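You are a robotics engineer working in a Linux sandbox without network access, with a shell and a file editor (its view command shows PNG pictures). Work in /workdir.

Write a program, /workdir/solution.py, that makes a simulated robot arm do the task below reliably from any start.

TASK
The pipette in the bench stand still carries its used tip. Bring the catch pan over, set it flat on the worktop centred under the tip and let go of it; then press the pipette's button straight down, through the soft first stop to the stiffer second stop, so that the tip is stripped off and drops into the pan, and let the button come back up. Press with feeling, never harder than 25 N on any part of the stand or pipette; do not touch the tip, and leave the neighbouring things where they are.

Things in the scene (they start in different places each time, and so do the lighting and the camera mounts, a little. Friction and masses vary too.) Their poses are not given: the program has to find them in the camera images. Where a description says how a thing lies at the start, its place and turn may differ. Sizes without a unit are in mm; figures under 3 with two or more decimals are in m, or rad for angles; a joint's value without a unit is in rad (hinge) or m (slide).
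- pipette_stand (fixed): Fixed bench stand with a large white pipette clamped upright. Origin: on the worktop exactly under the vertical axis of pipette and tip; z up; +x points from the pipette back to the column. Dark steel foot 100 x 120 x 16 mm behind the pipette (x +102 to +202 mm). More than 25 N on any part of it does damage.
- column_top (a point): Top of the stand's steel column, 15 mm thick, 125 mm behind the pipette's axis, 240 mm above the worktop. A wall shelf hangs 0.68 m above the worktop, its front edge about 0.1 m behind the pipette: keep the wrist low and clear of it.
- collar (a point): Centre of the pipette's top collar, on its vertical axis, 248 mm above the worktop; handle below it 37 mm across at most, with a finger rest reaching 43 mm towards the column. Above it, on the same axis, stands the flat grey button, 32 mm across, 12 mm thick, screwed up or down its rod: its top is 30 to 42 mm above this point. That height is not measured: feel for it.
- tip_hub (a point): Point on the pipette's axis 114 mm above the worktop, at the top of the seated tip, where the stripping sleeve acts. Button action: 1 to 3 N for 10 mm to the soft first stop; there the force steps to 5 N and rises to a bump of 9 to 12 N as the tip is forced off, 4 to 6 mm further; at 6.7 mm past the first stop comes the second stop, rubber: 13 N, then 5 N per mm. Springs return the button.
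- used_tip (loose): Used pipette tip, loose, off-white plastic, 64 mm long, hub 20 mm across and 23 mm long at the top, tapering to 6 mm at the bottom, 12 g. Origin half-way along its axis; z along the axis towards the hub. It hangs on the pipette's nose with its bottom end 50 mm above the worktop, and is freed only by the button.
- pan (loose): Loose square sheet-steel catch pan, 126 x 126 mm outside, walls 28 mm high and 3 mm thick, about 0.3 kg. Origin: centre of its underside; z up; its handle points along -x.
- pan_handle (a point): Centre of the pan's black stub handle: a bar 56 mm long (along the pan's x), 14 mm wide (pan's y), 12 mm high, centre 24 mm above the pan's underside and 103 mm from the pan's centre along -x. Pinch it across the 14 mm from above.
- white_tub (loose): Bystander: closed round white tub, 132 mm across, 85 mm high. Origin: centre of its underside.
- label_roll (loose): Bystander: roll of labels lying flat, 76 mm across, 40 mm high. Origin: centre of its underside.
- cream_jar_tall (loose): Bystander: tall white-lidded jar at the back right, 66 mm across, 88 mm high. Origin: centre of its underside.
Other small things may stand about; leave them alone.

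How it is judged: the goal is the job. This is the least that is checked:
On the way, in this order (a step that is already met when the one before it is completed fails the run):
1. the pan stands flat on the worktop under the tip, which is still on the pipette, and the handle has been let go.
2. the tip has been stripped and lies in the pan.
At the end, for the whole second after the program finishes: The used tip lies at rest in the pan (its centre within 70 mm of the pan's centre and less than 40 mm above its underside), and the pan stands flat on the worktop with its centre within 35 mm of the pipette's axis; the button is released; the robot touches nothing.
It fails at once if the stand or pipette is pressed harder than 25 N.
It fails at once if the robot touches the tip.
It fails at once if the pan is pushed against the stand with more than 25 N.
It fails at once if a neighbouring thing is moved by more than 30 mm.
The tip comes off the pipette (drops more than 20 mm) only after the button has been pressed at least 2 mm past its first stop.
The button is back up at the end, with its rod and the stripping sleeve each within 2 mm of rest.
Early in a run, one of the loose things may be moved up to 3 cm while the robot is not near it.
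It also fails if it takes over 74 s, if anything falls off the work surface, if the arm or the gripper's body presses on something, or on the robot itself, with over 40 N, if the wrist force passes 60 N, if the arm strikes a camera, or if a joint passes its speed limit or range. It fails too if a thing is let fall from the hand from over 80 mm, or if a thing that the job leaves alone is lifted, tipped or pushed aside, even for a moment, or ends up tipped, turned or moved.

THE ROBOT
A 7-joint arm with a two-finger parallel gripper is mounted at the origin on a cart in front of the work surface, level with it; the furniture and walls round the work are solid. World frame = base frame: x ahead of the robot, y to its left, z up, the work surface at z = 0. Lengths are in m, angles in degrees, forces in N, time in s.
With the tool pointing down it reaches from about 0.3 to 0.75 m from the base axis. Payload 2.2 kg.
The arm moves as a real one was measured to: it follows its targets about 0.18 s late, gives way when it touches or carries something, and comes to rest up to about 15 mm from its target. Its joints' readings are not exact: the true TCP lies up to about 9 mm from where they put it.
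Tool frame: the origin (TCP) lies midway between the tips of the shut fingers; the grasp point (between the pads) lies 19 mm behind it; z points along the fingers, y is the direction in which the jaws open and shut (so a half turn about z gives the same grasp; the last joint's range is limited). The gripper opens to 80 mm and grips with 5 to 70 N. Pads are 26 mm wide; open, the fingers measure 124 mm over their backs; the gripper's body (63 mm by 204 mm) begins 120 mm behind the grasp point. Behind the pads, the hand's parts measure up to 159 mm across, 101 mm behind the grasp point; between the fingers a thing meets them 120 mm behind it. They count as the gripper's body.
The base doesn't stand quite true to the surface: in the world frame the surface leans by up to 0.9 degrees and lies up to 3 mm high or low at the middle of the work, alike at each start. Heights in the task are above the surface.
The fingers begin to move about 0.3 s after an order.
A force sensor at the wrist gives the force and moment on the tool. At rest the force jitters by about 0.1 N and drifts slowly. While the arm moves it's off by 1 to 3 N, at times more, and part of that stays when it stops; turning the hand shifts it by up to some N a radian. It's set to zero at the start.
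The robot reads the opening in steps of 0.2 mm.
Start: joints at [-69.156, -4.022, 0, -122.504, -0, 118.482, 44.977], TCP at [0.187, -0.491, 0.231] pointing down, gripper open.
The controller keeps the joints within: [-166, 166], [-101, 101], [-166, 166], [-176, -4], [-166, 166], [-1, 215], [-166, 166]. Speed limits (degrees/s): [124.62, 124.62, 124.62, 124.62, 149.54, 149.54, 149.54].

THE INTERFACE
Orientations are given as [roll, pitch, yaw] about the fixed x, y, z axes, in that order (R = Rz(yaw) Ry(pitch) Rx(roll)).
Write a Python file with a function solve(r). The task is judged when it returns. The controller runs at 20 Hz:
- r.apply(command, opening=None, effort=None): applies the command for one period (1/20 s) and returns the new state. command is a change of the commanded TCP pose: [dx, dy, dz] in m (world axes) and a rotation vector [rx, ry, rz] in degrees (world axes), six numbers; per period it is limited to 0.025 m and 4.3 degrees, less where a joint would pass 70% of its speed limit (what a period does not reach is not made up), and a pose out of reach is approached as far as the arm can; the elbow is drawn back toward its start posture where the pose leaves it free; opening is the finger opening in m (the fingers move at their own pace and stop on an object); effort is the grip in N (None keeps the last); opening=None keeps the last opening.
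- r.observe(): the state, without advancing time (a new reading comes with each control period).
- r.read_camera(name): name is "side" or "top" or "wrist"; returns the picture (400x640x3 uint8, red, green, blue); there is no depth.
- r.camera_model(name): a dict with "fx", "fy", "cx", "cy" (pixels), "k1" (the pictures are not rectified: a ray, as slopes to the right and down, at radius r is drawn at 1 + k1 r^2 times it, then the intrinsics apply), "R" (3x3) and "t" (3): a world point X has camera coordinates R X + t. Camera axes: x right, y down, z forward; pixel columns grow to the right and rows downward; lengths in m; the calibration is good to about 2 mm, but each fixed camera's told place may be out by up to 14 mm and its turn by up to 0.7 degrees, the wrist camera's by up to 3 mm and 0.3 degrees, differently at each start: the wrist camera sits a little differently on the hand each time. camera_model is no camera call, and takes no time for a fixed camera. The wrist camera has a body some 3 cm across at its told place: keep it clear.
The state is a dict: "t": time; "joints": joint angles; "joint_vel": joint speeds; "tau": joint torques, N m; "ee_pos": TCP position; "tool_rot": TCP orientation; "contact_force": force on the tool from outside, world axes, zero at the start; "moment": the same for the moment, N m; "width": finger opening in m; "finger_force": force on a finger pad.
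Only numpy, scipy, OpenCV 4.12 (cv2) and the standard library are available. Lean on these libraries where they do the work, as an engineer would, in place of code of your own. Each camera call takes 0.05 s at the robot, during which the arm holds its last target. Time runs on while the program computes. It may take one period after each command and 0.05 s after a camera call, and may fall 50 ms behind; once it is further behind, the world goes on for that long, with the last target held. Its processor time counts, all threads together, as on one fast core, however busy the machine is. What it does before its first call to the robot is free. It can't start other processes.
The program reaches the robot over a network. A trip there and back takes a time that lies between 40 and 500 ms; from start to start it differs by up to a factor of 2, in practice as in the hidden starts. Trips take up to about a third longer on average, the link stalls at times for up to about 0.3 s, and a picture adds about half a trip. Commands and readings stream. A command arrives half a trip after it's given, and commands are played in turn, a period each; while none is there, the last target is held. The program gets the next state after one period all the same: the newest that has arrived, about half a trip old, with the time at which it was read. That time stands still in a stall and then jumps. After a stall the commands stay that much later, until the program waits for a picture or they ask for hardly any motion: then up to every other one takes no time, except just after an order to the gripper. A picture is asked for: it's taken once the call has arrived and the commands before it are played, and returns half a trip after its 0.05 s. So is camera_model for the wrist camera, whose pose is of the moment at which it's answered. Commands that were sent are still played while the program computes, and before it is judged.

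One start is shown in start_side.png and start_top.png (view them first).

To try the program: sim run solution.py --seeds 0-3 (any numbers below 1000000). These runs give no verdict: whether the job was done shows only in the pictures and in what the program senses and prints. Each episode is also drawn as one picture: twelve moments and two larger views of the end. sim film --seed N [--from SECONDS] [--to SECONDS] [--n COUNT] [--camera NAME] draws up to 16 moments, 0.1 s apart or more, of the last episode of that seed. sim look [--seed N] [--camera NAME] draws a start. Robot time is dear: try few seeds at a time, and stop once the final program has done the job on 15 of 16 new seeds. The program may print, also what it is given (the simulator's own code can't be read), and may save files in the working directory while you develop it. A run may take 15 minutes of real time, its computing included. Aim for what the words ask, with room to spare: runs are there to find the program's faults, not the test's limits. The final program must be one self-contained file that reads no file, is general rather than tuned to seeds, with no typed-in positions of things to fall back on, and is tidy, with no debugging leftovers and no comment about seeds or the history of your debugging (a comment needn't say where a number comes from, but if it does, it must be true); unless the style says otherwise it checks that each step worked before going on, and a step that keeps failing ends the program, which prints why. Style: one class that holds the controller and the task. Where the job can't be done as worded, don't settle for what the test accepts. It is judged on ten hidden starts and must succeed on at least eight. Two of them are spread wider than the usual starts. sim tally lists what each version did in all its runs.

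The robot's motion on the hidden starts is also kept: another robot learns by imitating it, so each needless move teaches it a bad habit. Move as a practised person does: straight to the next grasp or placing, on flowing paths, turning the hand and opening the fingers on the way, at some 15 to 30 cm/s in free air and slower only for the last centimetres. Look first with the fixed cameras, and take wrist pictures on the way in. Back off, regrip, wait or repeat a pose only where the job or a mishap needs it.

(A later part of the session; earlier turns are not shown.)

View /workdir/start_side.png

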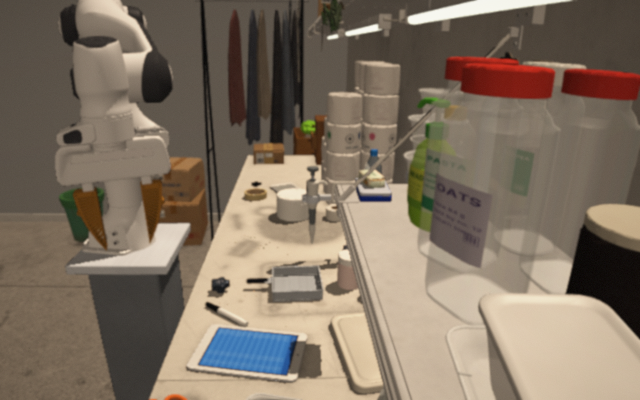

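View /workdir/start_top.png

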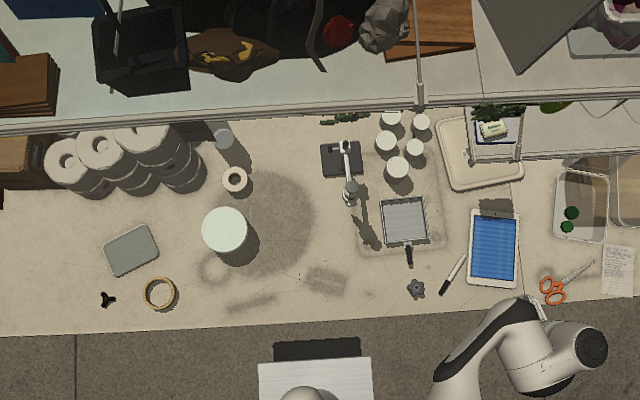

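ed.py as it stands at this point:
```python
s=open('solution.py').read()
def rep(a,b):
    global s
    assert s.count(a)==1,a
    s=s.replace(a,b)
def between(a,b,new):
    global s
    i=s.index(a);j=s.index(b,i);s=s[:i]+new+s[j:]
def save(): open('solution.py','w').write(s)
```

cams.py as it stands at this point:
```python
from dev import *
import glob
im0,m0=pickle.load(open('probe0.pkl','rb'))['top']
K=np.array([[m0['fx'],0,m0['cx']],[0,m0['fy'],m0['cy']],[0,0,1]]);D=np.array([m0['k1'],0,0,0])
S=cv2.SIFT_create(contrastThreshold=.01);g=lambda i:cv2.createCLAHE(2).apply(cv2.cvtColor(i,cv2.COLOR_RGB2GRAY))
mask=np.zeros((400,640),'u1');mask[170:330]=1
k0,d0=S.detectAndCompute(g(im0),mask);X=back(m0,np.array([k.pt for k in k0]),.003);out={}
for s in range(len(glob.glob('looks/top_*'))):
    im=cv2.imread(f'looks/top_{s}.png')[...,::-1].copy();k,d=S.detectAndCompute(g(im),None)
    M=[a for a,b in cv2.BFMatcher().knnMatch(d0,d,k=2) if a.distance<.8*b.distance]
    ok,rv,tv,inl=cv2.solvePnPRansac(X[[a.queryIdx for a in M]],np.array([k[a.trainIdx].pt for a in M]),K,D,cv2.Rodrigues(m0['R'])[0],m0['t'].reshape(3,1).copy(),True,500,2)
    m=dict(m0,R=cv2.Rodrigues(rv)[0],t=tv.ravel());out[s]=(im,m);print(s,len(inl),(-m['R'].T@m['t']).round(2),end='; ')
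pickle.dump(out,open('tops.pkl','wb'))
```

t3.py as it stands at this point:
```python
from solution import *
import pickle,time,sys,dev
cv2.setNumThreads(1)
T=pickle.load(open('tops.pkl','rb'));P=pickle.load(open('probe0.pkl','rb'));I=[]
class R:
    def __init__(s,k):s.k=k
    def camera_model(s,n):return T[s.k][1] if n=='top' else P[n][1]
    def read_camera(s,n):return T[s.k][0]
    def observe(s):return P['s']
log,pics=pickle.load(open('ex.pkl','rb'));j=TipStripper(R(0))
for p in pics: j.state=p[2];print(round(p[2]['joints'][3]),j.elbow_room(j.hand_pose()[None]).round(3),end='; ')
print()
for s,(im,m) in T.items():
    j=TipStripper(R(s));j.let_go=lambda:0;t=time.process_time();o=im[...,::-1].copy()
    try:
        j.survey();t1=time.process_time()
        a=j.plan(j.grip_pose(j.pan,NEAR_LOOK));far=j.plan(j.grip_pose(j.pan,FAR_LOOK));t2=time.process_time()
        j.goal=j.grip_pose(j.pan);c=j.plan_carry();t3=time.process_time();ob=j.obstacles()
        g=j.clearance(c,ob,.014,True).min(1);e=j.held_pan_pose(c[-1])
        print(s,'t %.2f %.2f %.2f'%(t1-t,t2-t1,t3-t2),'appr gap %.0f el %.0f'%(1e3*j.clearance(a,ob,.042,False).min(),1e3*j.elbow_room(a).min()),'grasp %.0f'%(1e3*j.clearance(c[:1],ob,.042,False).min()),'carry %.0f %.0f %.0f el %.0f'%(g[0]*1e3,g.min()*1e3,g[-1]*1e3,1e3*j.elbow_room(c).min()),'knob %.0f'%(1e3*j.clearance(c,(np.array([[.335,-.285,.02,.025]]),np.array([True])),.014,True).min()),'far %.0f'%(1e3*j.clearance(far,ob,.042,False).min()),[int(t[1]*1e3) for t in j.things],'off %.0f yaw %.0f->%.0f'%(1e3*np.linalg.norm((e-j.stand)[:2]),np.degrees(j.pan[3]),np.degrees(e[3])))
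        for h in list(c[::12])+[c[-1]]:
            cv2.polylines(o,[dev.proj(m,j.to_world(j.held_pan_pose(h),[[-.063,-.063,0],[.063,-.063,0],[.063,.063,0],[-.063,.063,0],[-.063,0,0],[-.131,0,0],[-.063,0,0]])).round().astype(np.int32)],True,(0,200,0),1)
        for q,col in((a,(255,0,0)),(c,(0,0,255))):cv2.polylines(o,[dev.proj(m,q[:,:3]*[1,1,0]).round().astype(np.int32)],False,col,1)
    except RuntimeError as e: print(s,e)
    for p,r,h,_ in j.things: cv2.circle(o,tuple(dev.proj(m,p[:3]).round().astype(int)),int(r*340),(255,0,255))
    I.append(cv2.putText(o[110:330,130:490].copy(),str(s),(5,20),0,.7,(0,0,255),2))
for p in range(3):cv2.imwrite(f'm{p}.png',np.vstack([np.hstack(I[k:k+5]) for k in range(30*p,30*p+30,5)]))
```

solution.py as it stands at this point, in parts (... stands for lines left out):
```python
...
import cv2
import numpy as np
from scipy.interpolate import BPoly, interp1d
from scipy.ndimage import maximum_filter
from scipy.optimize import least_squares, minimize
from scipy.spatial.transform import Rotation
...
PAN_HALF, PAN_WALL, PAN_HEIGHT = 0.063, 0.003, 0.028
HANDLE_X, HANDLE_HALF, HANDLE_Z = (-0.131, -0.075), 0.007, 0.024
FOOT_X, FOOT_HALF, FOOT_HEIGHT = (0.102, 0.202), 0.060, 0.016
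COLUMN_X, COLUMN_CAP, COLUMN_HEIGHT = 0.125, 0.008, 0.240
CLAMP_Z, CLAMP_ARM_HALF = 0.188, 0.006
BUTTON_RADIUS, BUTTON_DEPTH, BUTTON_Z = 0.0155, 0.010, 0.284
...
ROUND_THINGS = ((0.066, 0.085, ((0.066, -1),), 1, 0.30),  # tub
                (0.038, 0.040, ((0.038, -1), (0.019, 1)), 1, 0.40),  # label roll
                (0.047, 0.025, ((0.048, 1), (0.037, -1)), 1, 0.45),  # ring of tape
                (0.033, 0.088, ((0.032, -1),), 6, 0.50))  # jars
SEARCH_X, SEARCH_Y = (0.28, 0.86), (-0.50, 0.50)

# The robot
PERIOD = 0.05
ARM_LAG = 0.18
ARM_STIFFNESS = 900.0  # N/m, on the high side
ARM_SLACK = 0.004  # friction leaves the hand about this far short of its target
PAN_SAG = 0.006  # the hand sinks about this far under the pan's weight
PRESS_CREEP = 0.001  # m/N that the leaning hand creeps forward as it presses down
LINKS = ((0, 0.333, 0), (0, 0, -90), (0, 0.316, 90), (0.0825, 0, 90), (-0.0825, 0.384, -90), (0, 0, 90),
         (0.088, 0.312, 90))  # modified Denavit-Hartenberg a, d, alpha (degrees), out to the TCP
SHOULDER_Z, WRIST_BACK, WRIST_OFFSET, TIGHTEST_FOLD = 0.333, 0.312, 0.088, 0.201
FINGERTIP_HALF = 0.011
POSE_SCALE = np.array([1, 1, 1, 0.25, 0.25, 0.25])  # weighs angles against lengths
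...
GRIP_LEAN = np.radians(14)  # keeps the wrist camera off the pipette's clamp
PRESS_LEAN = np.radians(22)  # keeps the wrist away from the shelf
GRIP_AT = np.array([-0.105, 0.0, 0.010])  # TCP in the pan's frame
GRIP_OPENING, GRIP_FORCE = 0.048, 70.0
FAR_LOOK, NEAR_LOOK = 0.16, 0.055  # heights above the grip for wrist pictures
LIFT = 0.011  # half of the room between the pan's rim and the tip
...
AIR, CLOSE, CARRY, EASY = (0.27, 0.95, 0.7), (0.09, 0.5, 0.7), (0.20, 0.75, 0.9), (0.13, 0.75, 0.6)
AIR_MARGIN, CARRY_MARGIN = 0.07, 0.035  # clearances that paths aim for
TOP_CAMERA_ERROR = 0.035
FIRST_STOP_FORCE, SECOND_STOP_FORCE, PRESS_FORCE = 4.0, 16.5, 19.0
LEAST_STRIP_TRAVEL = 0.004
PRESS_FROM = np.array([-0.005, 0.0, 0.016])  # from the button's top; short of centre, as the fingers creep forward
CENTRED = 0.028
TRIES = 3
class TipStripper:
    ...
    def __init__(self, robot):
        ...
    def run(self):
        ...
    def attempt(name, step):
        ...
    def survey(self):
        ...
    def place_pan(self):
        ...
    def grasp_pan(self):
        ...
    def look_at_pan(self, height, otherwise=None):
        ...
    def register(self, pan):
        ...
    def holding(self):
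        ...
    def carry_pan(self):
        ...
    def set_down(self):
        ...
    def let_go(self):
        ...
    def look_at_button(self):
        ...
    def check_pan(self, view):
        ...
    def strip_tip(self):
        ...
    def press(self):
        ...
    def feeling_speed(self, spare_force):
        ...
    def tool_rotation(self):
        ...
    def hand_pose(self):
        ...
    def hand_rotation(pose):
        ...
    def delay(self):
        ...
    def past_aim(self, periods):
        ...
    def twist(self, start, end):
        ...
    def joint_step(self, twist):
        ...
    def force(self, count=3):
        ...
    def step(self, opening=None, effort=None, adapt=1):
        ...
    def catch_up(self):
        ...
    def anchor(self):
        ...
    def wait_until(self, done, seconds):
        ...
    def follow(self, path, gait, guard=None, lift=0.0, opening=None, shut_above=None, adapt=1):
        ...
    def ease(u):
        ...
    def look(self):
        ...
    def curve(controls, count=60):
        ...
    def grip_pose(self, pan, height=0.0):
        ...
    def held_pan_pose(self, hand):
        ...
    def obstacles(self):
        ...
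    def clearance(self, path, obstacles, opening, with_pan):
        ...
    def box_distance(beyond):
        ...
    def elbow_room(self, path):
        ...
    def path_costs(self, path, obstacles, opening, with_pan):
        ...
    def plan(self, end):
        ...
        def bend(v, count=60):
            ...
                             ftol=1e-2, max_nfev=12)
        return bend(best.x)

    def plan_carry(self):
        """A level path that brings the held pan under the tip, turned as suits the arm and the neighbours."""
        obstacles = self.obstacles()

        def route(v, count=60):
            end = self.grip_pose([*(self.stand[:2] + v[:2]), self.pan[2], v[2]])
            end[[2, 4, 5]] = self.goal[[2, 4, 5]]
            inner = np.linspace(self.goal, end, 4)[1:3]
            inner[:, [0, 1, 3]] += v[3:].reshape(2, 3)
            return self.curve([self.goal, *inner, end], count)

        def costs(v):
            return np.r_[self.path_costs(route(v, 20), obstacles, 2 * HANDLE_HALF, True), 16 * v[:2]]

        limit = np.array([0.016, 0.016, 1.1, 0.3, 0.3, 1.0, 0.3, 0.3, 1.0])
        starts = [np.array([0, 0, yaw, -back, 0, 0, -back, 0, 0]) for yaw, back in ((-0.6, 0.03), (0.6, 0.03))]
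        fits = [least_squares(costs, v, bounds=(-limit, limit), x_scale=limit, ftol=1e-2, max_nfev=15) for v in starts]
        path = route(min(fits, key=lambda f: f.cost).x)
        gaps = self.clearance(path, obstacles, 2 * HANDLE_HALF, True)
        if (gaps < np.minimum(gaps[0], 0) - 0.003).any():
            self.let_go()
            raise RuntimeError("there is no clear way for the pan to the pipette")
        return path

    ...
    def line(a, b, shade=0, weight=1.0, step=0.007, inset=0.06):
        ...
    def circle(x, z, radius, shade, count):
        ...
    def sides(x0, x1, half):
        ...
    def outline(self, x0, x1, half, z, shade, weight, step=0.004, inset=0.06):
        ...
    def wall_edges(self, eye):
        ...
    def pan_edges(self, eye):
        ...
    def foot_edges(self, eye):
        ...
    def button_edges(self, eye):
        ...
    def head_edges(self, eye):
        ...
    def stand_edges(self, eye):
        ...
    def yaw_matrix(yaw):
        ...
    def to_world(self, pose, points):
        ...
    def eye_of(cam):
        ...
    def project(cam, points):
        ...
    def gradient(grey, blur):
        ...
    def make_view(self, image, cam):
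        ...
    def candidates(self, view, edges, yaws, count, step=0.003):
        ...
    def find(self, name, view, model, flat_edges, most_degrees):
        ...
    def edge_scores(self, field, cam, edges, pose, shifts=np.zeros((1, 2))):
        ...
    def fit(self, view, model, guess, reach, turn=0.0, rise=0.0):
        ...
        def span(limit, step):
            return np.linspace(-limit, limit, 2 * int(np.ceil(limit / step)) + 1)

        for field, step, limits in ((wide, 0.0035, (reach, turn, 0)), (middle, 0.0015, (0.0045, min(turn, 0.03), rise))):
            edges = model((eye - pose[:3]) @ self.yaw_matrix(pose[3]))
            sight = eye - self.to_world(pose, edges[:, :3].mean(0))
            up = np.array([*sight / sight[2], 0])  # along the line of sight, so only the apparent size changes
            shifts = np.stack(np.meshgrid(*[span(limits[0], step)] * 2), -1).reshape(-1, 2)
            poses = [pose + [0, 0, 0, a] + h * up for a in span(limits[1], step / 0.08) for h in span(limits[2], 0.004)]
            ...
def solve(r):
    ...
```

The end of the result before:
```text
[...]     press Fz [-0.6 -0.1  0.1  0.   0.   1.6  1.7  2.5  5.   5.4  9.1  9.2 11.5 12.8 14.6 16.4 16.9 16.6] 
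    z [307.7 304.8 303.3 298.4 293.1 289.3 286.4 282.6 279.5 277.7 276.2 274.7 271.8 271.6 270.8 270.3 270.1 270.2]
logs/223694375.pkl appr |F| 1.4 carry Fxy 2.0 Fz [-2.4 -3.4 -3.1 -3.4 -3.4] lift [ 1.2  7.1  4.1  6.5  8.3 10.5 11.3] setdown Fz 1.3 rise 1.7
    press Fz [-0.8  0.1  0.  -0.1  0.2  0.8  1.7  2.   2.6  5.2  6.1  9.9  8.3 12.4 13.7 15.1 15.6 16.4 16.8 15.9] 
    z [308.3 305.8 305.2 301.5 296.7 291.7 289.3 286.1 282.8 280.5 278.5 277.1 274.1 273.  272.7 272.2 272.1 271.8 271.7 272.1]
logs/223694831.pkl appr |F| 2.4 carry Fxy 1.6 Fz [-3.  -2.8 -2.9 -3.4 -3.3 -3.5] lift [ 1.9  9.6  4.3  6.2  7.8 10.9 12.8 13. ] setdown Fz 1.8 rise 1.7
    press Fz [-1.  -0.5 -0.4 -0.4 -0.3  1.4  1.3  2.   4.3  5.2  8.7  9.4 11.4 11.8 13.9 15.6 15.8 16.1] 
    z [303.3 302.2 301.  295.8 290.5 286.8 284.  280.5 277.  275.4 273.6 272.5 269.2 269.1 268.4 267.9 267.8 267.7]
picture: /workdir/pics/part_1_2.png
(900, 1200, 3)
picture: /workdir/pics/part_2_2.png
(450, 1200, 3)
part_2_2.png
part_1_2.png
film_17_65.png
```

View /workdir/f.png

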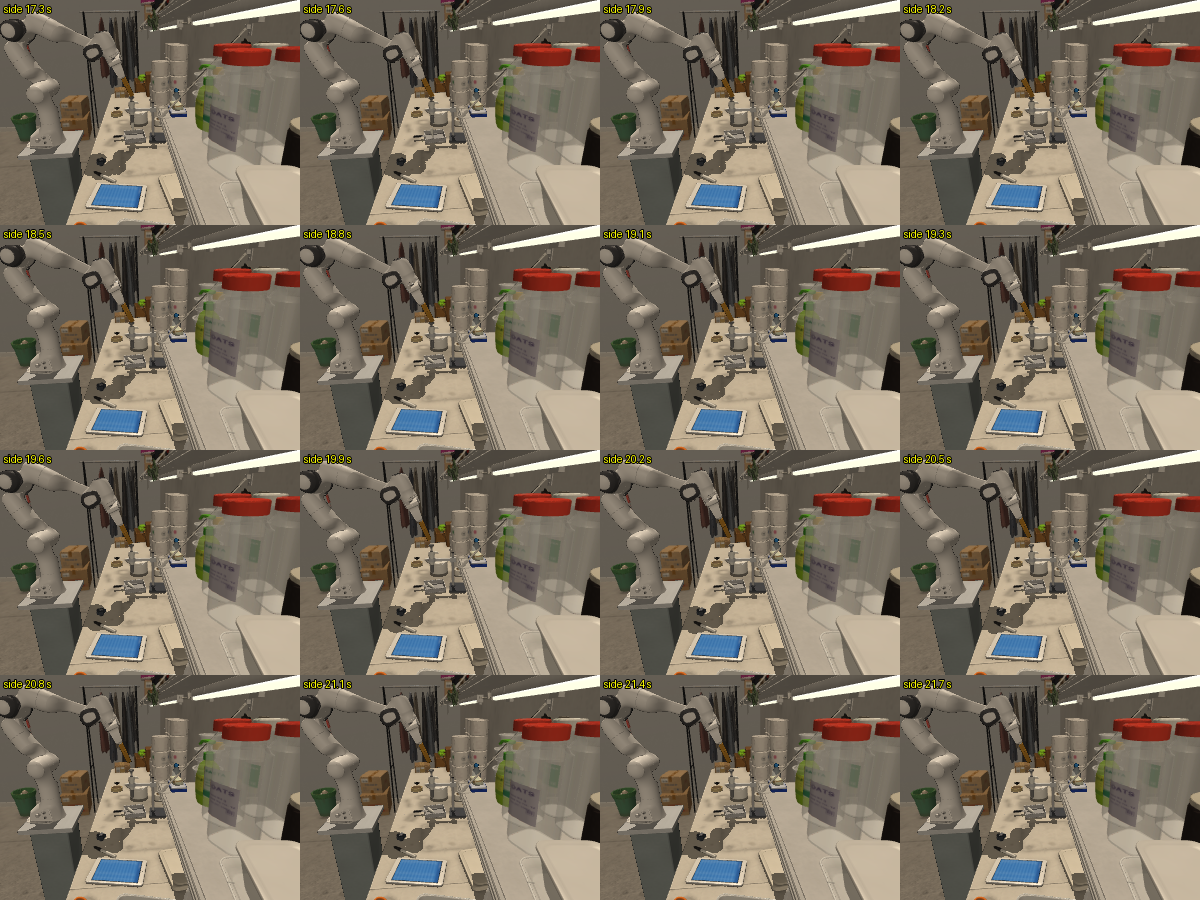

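```bash
cd /workdir; sed -i 's/PAN_SAG = 0.006/PAN_SAG = 0.009/' solution.py; cat > roll.py <<'E'
import subprocess,sys,cv2,numpy as np,os
def two(s,a,b,cam='side'):
    f=subprocess.run(f'sim film --seed {s} --from {a} --to {b} --n 2 --camera {cam}',shell=True,capture_output=True,text=True).stdout.split()[-1]
    im=cv2.imread(f);os.remove(f);return im[:,:600],im[:,600:]
if __name__=='__main__':
  rows=[]
  for a in sys.argv[1:]:
    s,T=a.split(':');T=float(T);I=[]
    for x,y in((4.0,3.3),(2.6,2.0),(1.5,1.0),(.5,0.02)):I+=two(s,T-x,T-y)
    rows.append(np.hstack([cv2.resize(i[230:300,220:340],None,fx=2,fy=2,interpolation=cv2.INTER_CUBIC) for i in I]))
  cv2.imwrite('m.png',np.vstack(rows))
E
python3 roll.py 2:21.72 41:22.36 59:22.96 64:22.72 65:20.07 1:21.88 4:21.87 27:21.14 15:21.78 3:18.61
```

View /workdir/m.png

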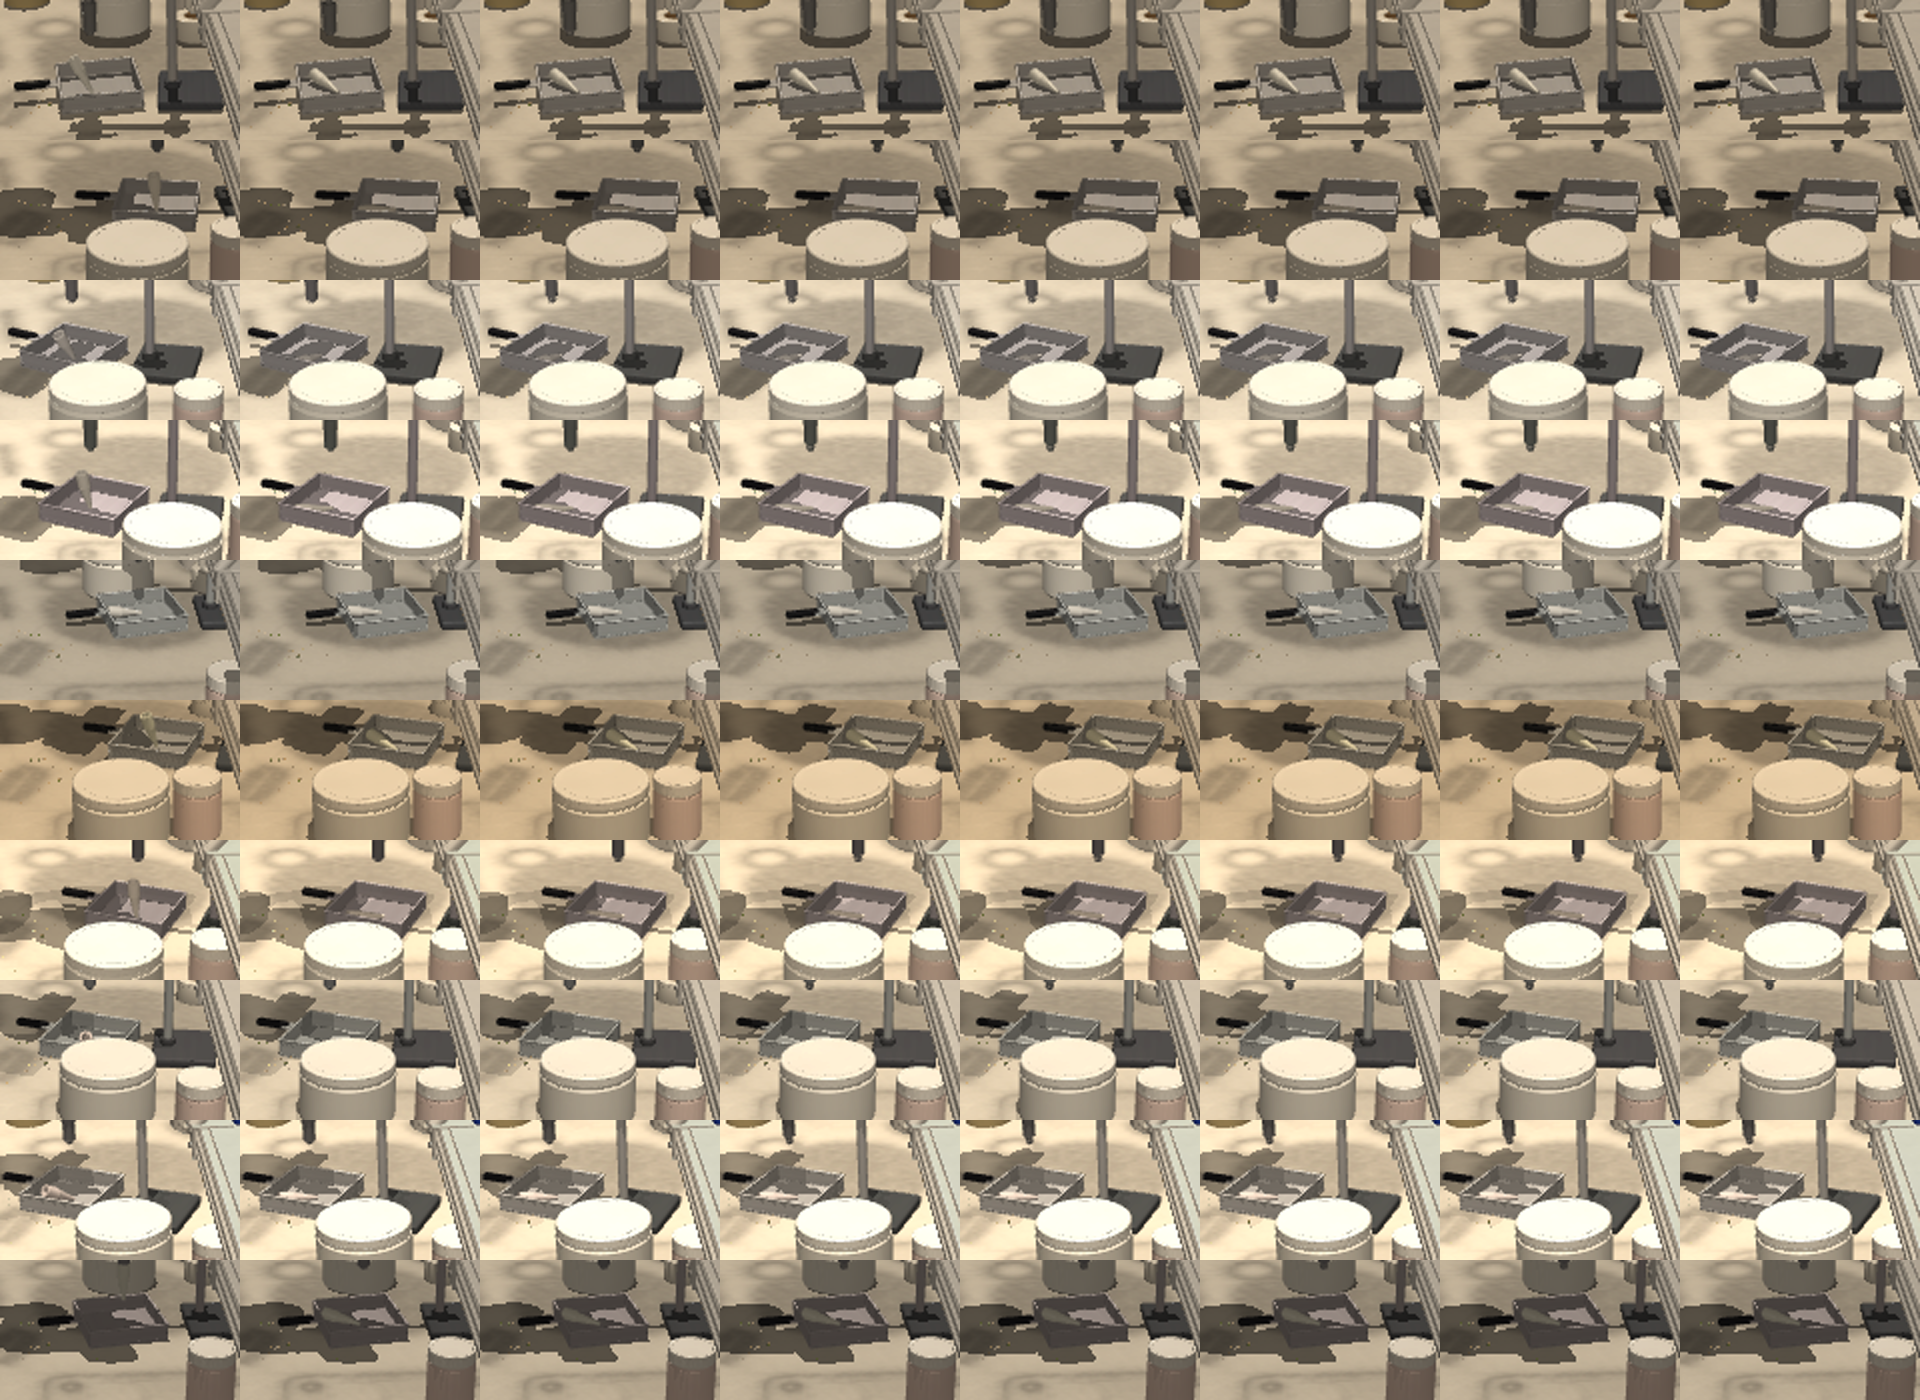

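```bash
cd /workdir; sed -n 1,400p solution.py; awk 'length>120' solution.py
```

```text
"""Set the catch pan under the pipette, then strip the used tip into it.

Lengths are in m, angles in rad, forces in N.
A thing's pose is [x, y, z, yaw]. A hand pose is [x, y, z, yaw, lean, roll] of the TCP,
where lean tips the wrist back towards the robot.
"""
import cv2
import numpy as np
from scipy.interpolate import BPoly, interp1d
from scipy.ndimage import maximum_filter
from scipy.optimize import least_squares, minimize
from scipy.spatial.transform import Rotation

# The things
PAN_HALF, PAN_WALL, PAN_HEIGHT = 0.063, 0.003, 0.028
HANDLE_X, HANDLE_HALF, HANDLE_Z = (-0.131, -0.075), 0.007, 0.024
FOOT_X, FOOT_HALF, FOOT_HEIGHT = (0.102, 0.202), 0.060, 0.016
COLUMN_X, COLUMN_CAP, COLUMN_HEIGHT = 0.125, 0.008, 0.240
CLAMP_Z, CLAMP_ARM_HALF = 0.188, 0.006
BUTTON_RADIUS, BUTTON_DEPTH, BUTTON_Z = 0.0155, 0.010, 0.284
# Round things: radius, height, the circles on top as (radius, shade), how many to look for, least score
ROUND_THINGS = ((0.066, 0.085, ((0.066, -1),), 1, 0.30),  # tub
                (0.038, 0.040, ((0.038, -1), (0.019, 1)), 1, 0.40),  # label roll
                (0.047, 0.025, ((0.048, 1), (0.037, -1)), 1, 0.45),  # ring of tape
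                (0.033, 0.088, ((0.032, -1),), 6, 0.50))  # jars
SEARCH_X, SEARCH_Y = (0.28, 0.86), (-0.50, 0.50)

# The robot
PERIOD = 0.05
ARM_LAG = 0.18
ARM_STIFFNESS = 900.0  # N/m, on the high side
ARM_SLACK = 0.004  # friction leaves the hand about this far short of its target
PAN_SAG = 0.009  # the hand sinks about this far under the pan's weight
PRESS_CREEP = 0.001  # m/N that the leaning hand creeps forward as it presses down
LINKS = ((0, 0.333, 0), (0, 0, -90), (0, 0.316, 90), (0.0825, 0, 90), (-0.0825, 0.384, -90), (0, 0, 90),
         (0.088, 0.312, 90))  # modified Denavit-Hartenberg a, d, alpha (degrees), out to the TCP
SHOULDER_Z, WRIST_BACK, WRIST_OFFSET, TIGHTEST_FOLD = 0.333, 0.312, 0.088, 0.201
FINGERTIP_HALF = 0.011
POSE_SCALE = np.array([1, 1, 1, 0.25, 0.25, 0.25])  # weighs angles against lengths

# The way the job is done
GRIP_LEAN = np.radians(14)  # keeps the wrist camera off the pipette's clamp
PRESS_LEAN = np.radians(22)  # keeps the wrist away from the shelf
GRIP_AT = np.array([-0.105, 0.0, 0.010])  # TCP in the pan's frame
GRIP_OPENING, GRIP_FORCE = 0.048, 70.0
FAR_LOOK, NEAR_LOOK = 0.16, 0.055  # heights above the grip for wrist pictures
LIFT = 0.011  # half of the room between the pan's rim and the tip
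# Gaits: TCP speed, joint speed, time taken to slow down
AIR, CLOSE, CARRY, EASY = (0.27, 0.95, 0.7), (0.09, 0.5, 0.7), (0.20, 0.75, 0.9), (0.13, 0.75, 0.6)
AIR_MARGIN, CARRY_MARGIN = 0.07, 0.035  # clearances that paths aim for
TOP_CAMERA_ERROR = 0.035
FIRST_STOP_FORCE, SECOND_STOP_FORCE, PRESS_FORCE = 4.0, 16.5, 19.0
LEAST_STRIP_TRAVEL = 0.004
PRESS_FROM = np.array([-0.005, 0.0, 0.016])  # from the button's top; short of centre, as the fingers creep forward
CENTRED = 0.028
TRIES = 3


class TipStripper:
    """The controller and the task."""

    def __init__(self, robot):
        self.r = robot
        self.top_cam = robot.camera_model("top")
        self.first_view = self.make_view(robot.read_camera("top"), self.top_cam)
        asked = robot.observe()["t"]
        wrist_cam = robot.camera_model("wrist")
        self.state = robot.observe()
        self.lag = int(round((self.state["t"] - asked + ARM_LAG) / PERIOD))  # periods, command to reading
        tool = self.tool_rotation()
        self.cam_turn = wrist_cam["R"] @ tool
        self.cam_place = tool.T @ (self.eye_of(wrist_cam) - self.state["ee_pos"])
        self.wrist_cam = wrist_cam

        self.goal = self.hand_pose()  # where the hand should be
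        self.bias = np.zeros(6)  # learnt correction to the goal
        self.slack = np.zeros(3)  # lead in the direction of travel, against friction
        self.aims = [self.goal.copy()]  # goal plus bias, for each period so far
        self.last_goal, self.last_command = self.goal.copy(), self.goal.copy()
        self.joint_steps = [np.zeros(7)]  # what each command is expected to do to the joints
        self.stale = 0  # periods since the last fresh reading
        self.backlog = 0  # periods by which a stall has left the commands late
        self.forces = [self.state["contact_force"]]

        self.pan = self.stand = self.button = None
        self.things = []  # the round bystanders
        self.top_offset = np.zeros(4)  # from where the top camera sees things to where the hand finds them

    # ------------------------------------------------------------------ the task

    def run(self):
        self.survey()
        self.attempt("placing the pan", self.place_pan)
        self.attempt("stripping the tip", self.strip_tip)

    @staticmethod
    def attempt(name, step):
        """Repeat a step, which returns what went wrong or None, until it works."""
        for _ in range(TRIES):
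            fault = step()
            if fault is None:
                return
            print(f"{name}: {fault}")
        raise RuntimeError(f"{name} failed {TRIES} times")

    def survey(self):
        """Find the pan, the stand and the bystanders in the top camera's picture."""
        view = self.first_view
        pan_plan = np.vstack([self.outline(*HANDLE_X, HANDLE_HALF, HANDLE_Z, 1, 2.0),
                              self.outline(-0.065, 0.065, 0.065, HANDLE_Z, 1, 0.5),
                              self.outline(-0.056, 0.056, 0.056, HANDLE_Z, -1, 0.5)])
        foot_plan = self.outline(*FOOT_X, FOOT_HALF, FOOT_HEIGHT / 2, 1, 1.0)
        self.pan = self.find("pan", view, self.pan_edges, pan_plan, 90)
        self.stand = self.find("stand", view, self.stand_edges, foot_plan, 52.5)
        for radius, height, circles, count, least in ROUND_THINGS:
            edges = np.vstack([self.circle(0, height, *circle, 32) for circle in circles])
            for guess in self.candidates(view, edges, [0.0], count):
                pose, score = self.fit(view, lambda eye: edges, guess, 0.003)
                taken = [self.pan] + [thing["pose"] for thing in self.things]
                if score > least and min(np.linalg.norm((pose - other)[:2]) for other in taken) > 0.05:
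                    self.things.append(dict(pose=pose, radius=radius, height=height, edges=edges, score=score))
        for thing in self.things:
            if np.linalg.norm((thing["pose"] - self.stand)[:2]) < thing["radius"] + PAN_HALF - CENTRED:
                raise RuntimeError("a thing that must be left alone stands where the pan has to go")

    def place_pan(self):
        return self.grasp_pan() or self.carry_pan() or self.check_pan(self.look_at_button())

    def grasp_pan(self):
        """Come down on the handle by sight and pinch it."""
        direct = self.plan(self.grip_pose(self.pan, NEAR_LOOK))
        tight = self.clearance(direct, self.obstacles(), GRIP_OPENING, False).min() < TOP_CAMERA_ERROR
        if tight and self.button is None:
            pan = self.look_at_pan(FAR_LOOK)
            if pan is not None:
                self.register(pan)
        pan = self.look_at_pan(NEAR_LOOK)
        if pan is None:
            self.pan = self.look_at_pan(FAR_LOOK, self.pan)
            return "the wrist camera does not see the pan"
        above = self.grip_pose(pan, 0.7 * NEAR_LOOK)
        path = self.curve([self.goal, above, above, self.grip_pose(pan)])
        if not self.follow(path, CLOSE, guard=8.0):
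            self.pan = pan
            return "the hand met something on its way down to the handle"

        self.step(opening=0.0, effort=GRIP_FORCE)
        if self.button is None:
            self.register(pan)
        self.pan = pan
        self.wait_until(lambda: self.state["finger_force"] > GRIP_FORCE / 2 or self.state["width"] < 0.004, 3.0)
        if not self.holding():
            self.let_go()
            return "the fingers missed the handle"
        return None

    def look_at_pan(self, height, otherwise=None):
        """Go to a height above the handle and measure the pan from there."""
        self.follow(self.plan(self.grip_pose(self.pan, height)), AIR, opening=GRIP_OPENING)
        pan, score = self.fit(self.look(), self.pan_edges, self.pan, 0.063, turn=0.17, rise=0.016)
        return pan if score > 0.35 else otherwise

    def register(self, pan):
        """Carry the top camera's findings over to where the wrist camera sees the pan.

        A fresh top picture is used, because the pan or a bystander may have been moved.
        """
        view = self.make_view(self.r.read_camera("top"), self.top_cam)
        self.catch_up()
        expected = np.array([*(self.pan - self.top_offset)[:3], pan[3]])
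        seen, score = self.fit(view, self.wall_edges, expected, 0.036, turn=0.02)
        offset = (pan - (seen if score > 0.3 else expected)) * [1, 1, 1, 0]
        for thing in self.things:
            expected = thing["pose"] - self.top_offset
            seen, score = self.fit(view, lambda eye: thing["edges"], expected, 0.033)
            thing["pose"] = (seen if score > 0.8 * thing["score"] else expected) + offset
        self.stand = self.stand - self.top_offset + offset
        self.pan, self.top_offset = pan, offset

    def holding(self):
        return abs(self.state["width"] - 2 * HANDLE_HALF) < 0.006

    def carry_pan(self):
        self.anchor()
        route = self.plan_carry()
        self.bias[2] += PAN_SAG
        arrived = self.follow(route, CARRY, guard=12.0, lift=LIFT)
        held, landed = self.holding(), self.set_down()
        self.let_go()
        self.bias[2] -= PAN_SAG
        self.pan = self.held_pan_pose(self.hand_pose())
        if not arrived:
            return "the pan met something on the way"
        if not held:
            return "the pan slipped out of the fingers"
        return None if landed else "the worktop was not felt under the pan"

    def set_down(self):
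        """Lower the pan until the worktop takes its weight."""
        carrying, start = self.force(6)[2], self.goal[2]
        for _ in range(int(8 / PERIOD)):
            support, lowered = self.force()[2] - carrying, start - self.goal[2]
            if support > 3.5 or lowered > LIFT + 0.03:
                return support > 3.5
            self.goal[2] -= PERIOD * (0.025 if lowered < LIFT else self.feeling_speed(7.5 - support))
            self.step(adapt=(1, 1, 0, 1, 0, 0))
        return False

    def let_go(self):
        self.step(opening=GRIP_OPENING, adapt=0)
        if not self.wait_until(lambda: self.state["width"] > 2 * HANDLE_HALF + 0.006, 3.0):
            raise RuntimeError("the fingers do not open")

    def look_at_button(self):
        """Come up in front of the button, shutting the fingers, and measure its place."""
        yaw = np.clip(self.goal[3], -0.5, 0.5)
        spot = self.to_world([*self.stand[:3], yaw], [-0.07, 0, BUTTON_Z + 0.04])
        end = np.array([*spot, yaw, PRESS_LEAN, 0])
        rise = self.goal + [0, 0, end[2] - self.goal[2], 0, 0, 0]
        path = self.curve([self.goal, (self.goal + rise) / 2, (rise + end) / 2, end])
        self.follow(path, AIR, shut_above=self.stand[2] + 0.07)
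        view = self.look()
        head, score = self.fit(view, self.head_edges, self.stand, 0.036, turn=0.07)
        if score < 0.3:
            raise RuntimeError("the wrist camera does not see the button")
        self.stand = head
        self.button = self.fit(view, self.button_edges, head, 0.003)[0][:3] + [0, 0, BUTTON_Z]
        return view

    def check_pan(self, view):
        """Compare the pan with the stand's foot: at one level, a slight tilt of the camera cancels."""
        foot = self.fit(view, self.foot_edges, self.stand, 0.018, turn=0.05)[0]
        expected = np.array([*(self.pan + foot - self.stand)[:2], foot[2], self.pan[3]])
        pan, score = self.fit(view, self.wall_edges, expected, 0.02, turn=0.04, rise=0.008)
        if score < 0.25:
            return "the pan is not to be seen where it was put down"
        off = np.linalg.norm((pan - foot)[:2])
        return None if off < CENTRED else f"the pan stands {1000 * off:.0f} mm off the pipette's axis"

    def strip_tip(self):
        """Press the button with the lower corner of the shut fingertips, and let it up again."""
        yaw = self.goal[3]
        corner = FINGERTIP_HALF * np.array([np.cos(PRESS_LEAN), 0, np.sin(PRESS_LEAN)])
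        ready = np.array([*self.to_world([*self.button, yaw], corner + PRESS_FROM), yaw, PRESS_LEAN, 0])
        over = ready + [0, 0, 0.025, 0, 0, 0]
        self.follow(self.curve([self.goal, over, over, ready]), EASY)
        fault = self.press()
        self.follow(self.curve([self.goal, over]), CLOSE, adapt=0)
        if not self.wait_until(lambda: self.hand_pose()[2] > ready[2] + 0.008, 3.0):
            raise RuntimeError("the hand does not come off the button")
        if fault:
            self.look_at_button()
        return fault

    def press(self):
        """Push straight down to the second stop, ever slower as the force builds up."""
        free, first_stop, creep = self.force(6), None, 0.0
        forward = np.array([np.cos(self.goal[3]), np.sin(self.goal[3])])
        for _ in range(int(12 / PERIOD)):
            force, z = self.force() - free, self.hand_pose()[2]
            if first_stop is None and force[2] > FIRST_STOP_FORCE:
                first_stop = z
            if force[2] > SECOND_STOP_FORCE:
                return None if first_stop - z > LEAST_STRIP_TRAVEL else "the fingers met something rigid"
            if np.linalg.norm(force) > PRESS_FORCE + 1:
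                return "the fingers are pushed aside"
            if z < self.button[2] - 0.032:
                return "the fingers missed the button"
            self.goal[2] -= PERIOD * self.feeling_speed(PRESS_FORCE - force[2])
            more = 0.3 * max(PRESS_CREEP * force[2] - creep, 0)
            self.bias[:2] -= more * forward
            creep += more
            self.step(adapt=(1, 1, 0, 0, 0, 0) if force[2] < 2 else 0)
        return "the second stop was not reached"

    def feeling_speed(self, spare_force):
        """A downward speed at which the commands whose effect is not yet felt cannot use up the spare force."""
        unfelt = self.past_aim(self.delay())[2] - self.aims[-1][2]
        return np.clip((spare_force / ARM_STIFFNESS - unfelt) / 0.15, 0, 0.025)

    # ------------------------------------------------------------------ control

    def tool_rotation(self):
        return Rotation.from_euler("xyz", self.state["tool_rot"], degrees=True).as_matrix()

    def hand_pose(self):
        roll, pitch, yaw = np.radians(self.state["tool_rot"])
        return np.array([*self.state["ee_pos"], yaw, -pitch, roll % (2 * np.pi) - np.pi])

    @staticmethod
    def hand_rotation(pose):
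        """Axes of the hand: x forward, y to its left, z up from the fingertips."""
        return Rotation.from_euler("ZYX", pose[..., 3:] * [1, -1, 1])

    def delay(self):
        """How many of the latest commands do not yet show in the readings."""
        return self.lag + self.stale + int(self.backlog)

    def past_aim(self, periods):
        return self.aims[max(0, len(self.aims) - 1 - periods)]

    def twist(self, start, end):
        return np.r_[(end - start)[:3], (self.hand_rotation(end) * self.hand_rotation(start).inv()).as_rotvec()]

    def joint_step(self, twist):
        """The joint motion that a small move will take, once the commands under way have been played."""
        joints = np.radians(self.state["joints"]) + np.sum(self.joint_steps[-self.delay():], axis=0)
        turns = Rotation.from_euler("XZ", np.c_[np.radians([link[2] for link in LINKS]), joints]).as_matrix()
        place, frame, places, axes = np.zeros(3), np.eye(3), [], []
        for (a, d, _), turn in zip(LINKS, turns):
            place, frame = place + a * frame[:, 0], frame @ turn
            place = place + d * frame[:, 2]
            places.append(place)
            axes.append(frame[:, 2])
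        jacobian = np.hstack([np.cross(axes, place - places), axes]).T
        return np.linalg.lstsq(jacobian, twist, rcond=2e-3)[0]

    def force(self, count=3):
        return np.median(self.forces[-count:], axis=0)

    def step(self, opening=None, effort=None, adapt=1):
        """Command the goal for one period, and learn the bias along the axes in adapt."""
        self.slack += (self.goal - self.last_goal)[:3]
        self.slack *= ARM_SLACK / max(np.linalg.norm(self.slack), ARM_SLACK)
        self.aims.append(self.goal + self.bias)
        command = self.aims[-1] + [*self.slack, 0, 0, 0]
        twist = self.twist(self.last_command, command)
        self.joint_steps.append(self.joint_step(twist))
        before = self.state["t"]
        self.state = self.r.apply([*twist[:3], *np.degrees(twist[3:])], opening=opening, effort=effort)
        self.last_goal, self.last_command = self.goal.copy(), command
        self.stale = self.stale + 1 if self.state["t"] == before else 0
        resting = np.abs(twist * POSE_SCALE).max() < 1e-4
        self.backlog = max(self.backlog - 0.5 * resting, self.stale)
        if self.stale:
            return
        self.forces.append(self.state["contact_force"])
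        due = np.array([self.past_aim(self.delay() + k) for k in (2, 0, -2)])
        error = (due.mean(0) - self.hand_pose() - self.bias) * POSE_SCALE
        # An error along the way the hand is moving may be mere lateness, so it is discounted.
        moving = (due[2] - due[0]) * POSE_SCALE
        error -= moving * (moving @ error) / (moving @ moving + 0.002 ** 2)
        self.bias += np.clip(0.1 * np.multiply(adapt, error), -0.001, 0.001) / POSE_SCALE

    def catch_up(self):
        """After a picture every command sent has been played."""
        self.state = self.r.observe()
        self.aims += [self.aims[-1]] * (self.lag + 2)
        self.joint_steps, self.stale, self.backlog = [np.zeros(7)], 0, 0

    def anchor(self):
        """Make the place where the hand has come to rest its goal, without changing the command."""
        self.goal, self.last_goal = self.hand_pose(), self.hand_pose()
        self.bias = self.aims[-1] - self.goal

    def wait_until(self, done, seconds):
        for _ in range(int(seconds / PERIOD)):
            if done():
                return True
            self.step(adapt=0)
        return done()

    def follow(self, path, gait, guard=None, lift=0.0, opening=None, shut_above=None, adapt=1):
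        """Glide along a path. Returns False if a force above the guard stopped the hand."""
        speed, joint_speed, landing = gait
        length = np.r_[0, np.cumsum(np.linalg.norm(np.diff(path, axis=0) * POSE_SCALE, axis=1) + 1e-9)]
        takeoff, lead = 0.5, 0.3 if lift else 0.0
        end = lead + max(length[-1] / speed + (takeoff + landing) / 2, 0.75 * (takeoff + landing))
        times = np.linspace(0, end, 200)
        covered = np.cumsum(self.ease((times - lead) / takeoff) * self.ease((end - times) / landing))
        poses = interp1d(length / length[-1], path, axis=0)(covered / covered[-1])
        poses[:, 2] += lift * self.ease(times / 0.4)
        pose_at = interp1d(times, poses, axis=0, bounds_error=False, fill_value=poses[-1])

        free, t, pace = self.force(6), 0.0, 1.0
        while t < end - PERIOD:
            # Near a singular posture a small move of the hand swings the elbow or wrist round: ease off there.
            swing = np.abs(self.joint_step(self.twist(pose_at(t), pose_at(t + PERIOD)))).max()
            pace = np.clip(PERIOD * joint_speed / (swing + 1e-9), 0.15, min(pace + 0.06, 1.0))
            t += pace * PERIOD
            self.goal = pose_at(t)
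            if shut_above is not None and self.goal[2] > shut_above:
                opening, shut_above = 0.0, None
            self.step(opening=opening, adapt=adapt)
            opening = None
            if guard and np.linalg.norm(self.force() - free) > guard:
                self.follow(self.curve([self.goal, self.hand_pose()]), AIR, adapt=0)
                return False
        return True

    @staticmethod
    def ease(u):
        return np.sin(np.pi / 2 * np.clip(u, 0, 1)) ** 2

    def look(self):
        """A wrist picture, taken as the hand comes to rest."""
        for _ in range(3):
            self.step(adapt=0)
        image = self.r.read_camera("wrist")
        self.catch_up()
        for field, step, limits in ((wide, 0.0035, (reach, turn, 0)), (middle, 0.0015, (0.0045, min(turn, 0.03), rise))):
```

```bash
cd /workdir; python3 - <<'E'
from ed import *
between('        self.first_view = self.make_view','        tool = self.tool_rotation()','''        started = robot.observe()["t"]
        self.first_picture = robot.read_camera("top")
        asked = robot.observe()["t"]
        self.wrist_cam = robot.camera_model("wrist")
        self.state = robot.observe()
        trip = max(min(asked - started - PERIOD, self.state["t"] - asked), 0)  # either call may have met a stall
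        self.lag = int(round((trip + ARM_LAG) / PERIOD))  # periods from a command to its reading
''')
rep('''wrist_cam["R"] @ tool''','''self.wrist_cam["R"] @ tool''')
rep('''self.eye_of(wrist_cam) - self.state["ee_pos"])
        self.wrist_cam = wrist_cam
''','''self.eye_of(self.wrist_cam) - self.state["ee_pos"])
''')
rep('view = self.first_view','view = self.make_view(self.first_picture, self.top_cam)')
rep('''        if (gaps < np.minimum(gaps[0], 0) - 0.003).any():
            self.let_go()
            raise RuntimeError("there is no clear way for the pan to the pipette")
        return path
''','''        return None if (gaps < np.minimum(gaps[0], 0) - 0.003).any() else path
''')
rep('''turned as suits the arm and the neighbours."""''','''turned as suits the arm and the neighbours.

        Returns None if no clear path is found.
        """''')
rep('''        route = self.plan_carry()
''','''        route = self.plan_carry()
        if route is None:
            self.let_go()
            raise RuntimeError("there is no clear way for the pan to the pipette")
''')
rep('''        starts = [np.array([0, 0, yaw, -back, 0, 0, -back, 0, 0]) for yaw, back in ((-0.6, 0.03), (0.6, 0.03))]''','''        starts = [np.array([0, 0, yaw, -0.03, 0, 0, -0.03, 0, 0]) for yaw in (-0.6, 0.6)]''')
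rep('''        def route(v, count=60):
''','''        def route(v, count=60):
            """v: the pan's final x and y off the axis and its yaw, then x, y and yaw nudges of two control poses."""
''')
rep('''        for field, step, limits in ((wide, 0.0035, (reach, turn, 0)), (middle, 0.0015, (0.0045, min(turn, 0.03), rise))):
''','''        grids = ((wide, 0.0035, reach, turn, 0), (middle, 0.0015, 0.0045, min(turn, 0.03), rise))
        for field, step, most_shift, most_turn, most_rise in grids:
''')
rep('span(limits[0], step)','span(most_shift, step)')
rep('''[pose + [0, 0, 0, a] + h * up for a in span(limits[1], step / 0.08) for h in span(limits[2], 0.004)]''','''[pose + [0, 0, 0, a] + h * up for a in span(most_turn, step / 0.08) for h in span(most_rise, 0.004)]''')
rep("# the hand sinks about this far under the pan's weight","# extra lift that the hand needs to bear the pan")
rep('''        """Repeat a step, which returns what went wrong or None, until it works."""''','''        """Repeat a step until it works. A step returns what went wrong, or None."""''')
save()
t=open('t3.py').read()
t=t.replace("for p,r,h,_ in j.things: cv2","for p,r in [(t['pose'],t['radius']) for t in j.things]: cv2").replace("int(t[1]*1e3)","int(t['radius']*1e3)").replace("c=j.plan_carry();","c=j.plan_carry()\n        if c is None: raise RuntimeError('NOWAY')\n        ").replace("for s,(im,m) in T.items():","for s,(im,m) in list(T.items())[96:]:").replace("for p in range(3):cv2.imwrite(f'm{p}.png',np.vstack([np.hstack(I[k:k+5]) for k in range(30*p,30*p+30,5)]))","pickle.dump(I,open('I.pkl','wb'))")
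open('t3.py','w').write(t)
E
awk 'length>120' solution.py
for s in $(seq 96 255); do f=$(sim look --seed $s --camera top | cut -d' ' -f2); mv $f looks/top_$s.png; done; python3 cams.py >/dev/null;  OPENBLAS_NUM_THREADS=1 python3 t3.py > t3.out; awk 'NR>1 && ($2!="t" || $8<20 || $12<12 || $15<3&&$15<$14 || $16<10 || $18<10)' t3.out; wc -l t3.out
```

```text
101 t 0.36 0.03 0.15 appr gap 223 el 161 grasp 225 carry 67 -3 -3 el 80 knob 14 far 242 [66, 38, 47, 33, 33] off 12 yaw 22->9
112 NOWAY
114 NOWAY
132 t 0.42 0.06 0.11 appr gap 11 el 21 grasp 14 carry -2 -2 29 el 47 knob 228 far 26 [66, 38, 47, 33, 33] off 1 yaw 18->-3
135 NOWAY
150 t 0.43 0.04 0.10 appr gap 135 el 23 grasp 116 carry 105 7 7 el 78 knob 128 far 191 [66, 38, 47, 33] off 7 yaw 7->-1
154 t 0.42 0.09 0.14 appr gap -39 el 93 grasp -27 carry -27 -27 23 el 18 knob 289 far 27 [66, 38, 47, 33, 33] off 2 yaw 36->-24
162 NOWAY
163 t 0.40 0.04 0.13 appr gap 94 el 217 grasp 88 carry 33 5 5 el 63 knob -21 far 128 [66, 38, 47, 33, 33] off 10 yaw 6->23
181 t 0.43 0.05 0.10 appr gap -17 el 21 grasp -21 carry -21 -21 29 el 68 knob 290 far 10 [66, 38, 47, 33] off 1 yaw 20->-11
188 NOWAY
195 t 0.40 0.05 0.09 appr gap -3 el 90 grasp -12 carry -12 -12 29 el 38 knob 138 far 17 [66, 38, 47, 33, 33] off 1 yaw -23->2
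204 t 0.40 0.08 0.11 appr gap -0 el 199 grasp 126 carry 9 9 18 el 54 knob 215 far 28 [66, 38, 47, 33, 33] off 3 yaw -42->-42
209 NOWAY
215 NOWAY
237 t 0.43 0.05 0.11 appr gap -20 el 94 grasp -30 carry -30 -30 29 el 20 knob 42 far 2 [66, 38, 47, 33, 33] off 1 yaw -17->32
247 NOWAY
251 t 0.44 0.04 0.07 appr gap 4 el 50 grasp -4 carry -4 -4 29 el 95 knob 271 far 20 [66, 38, 47, 33, 33] off 1 yaw 19->-4
161 t3.out
```

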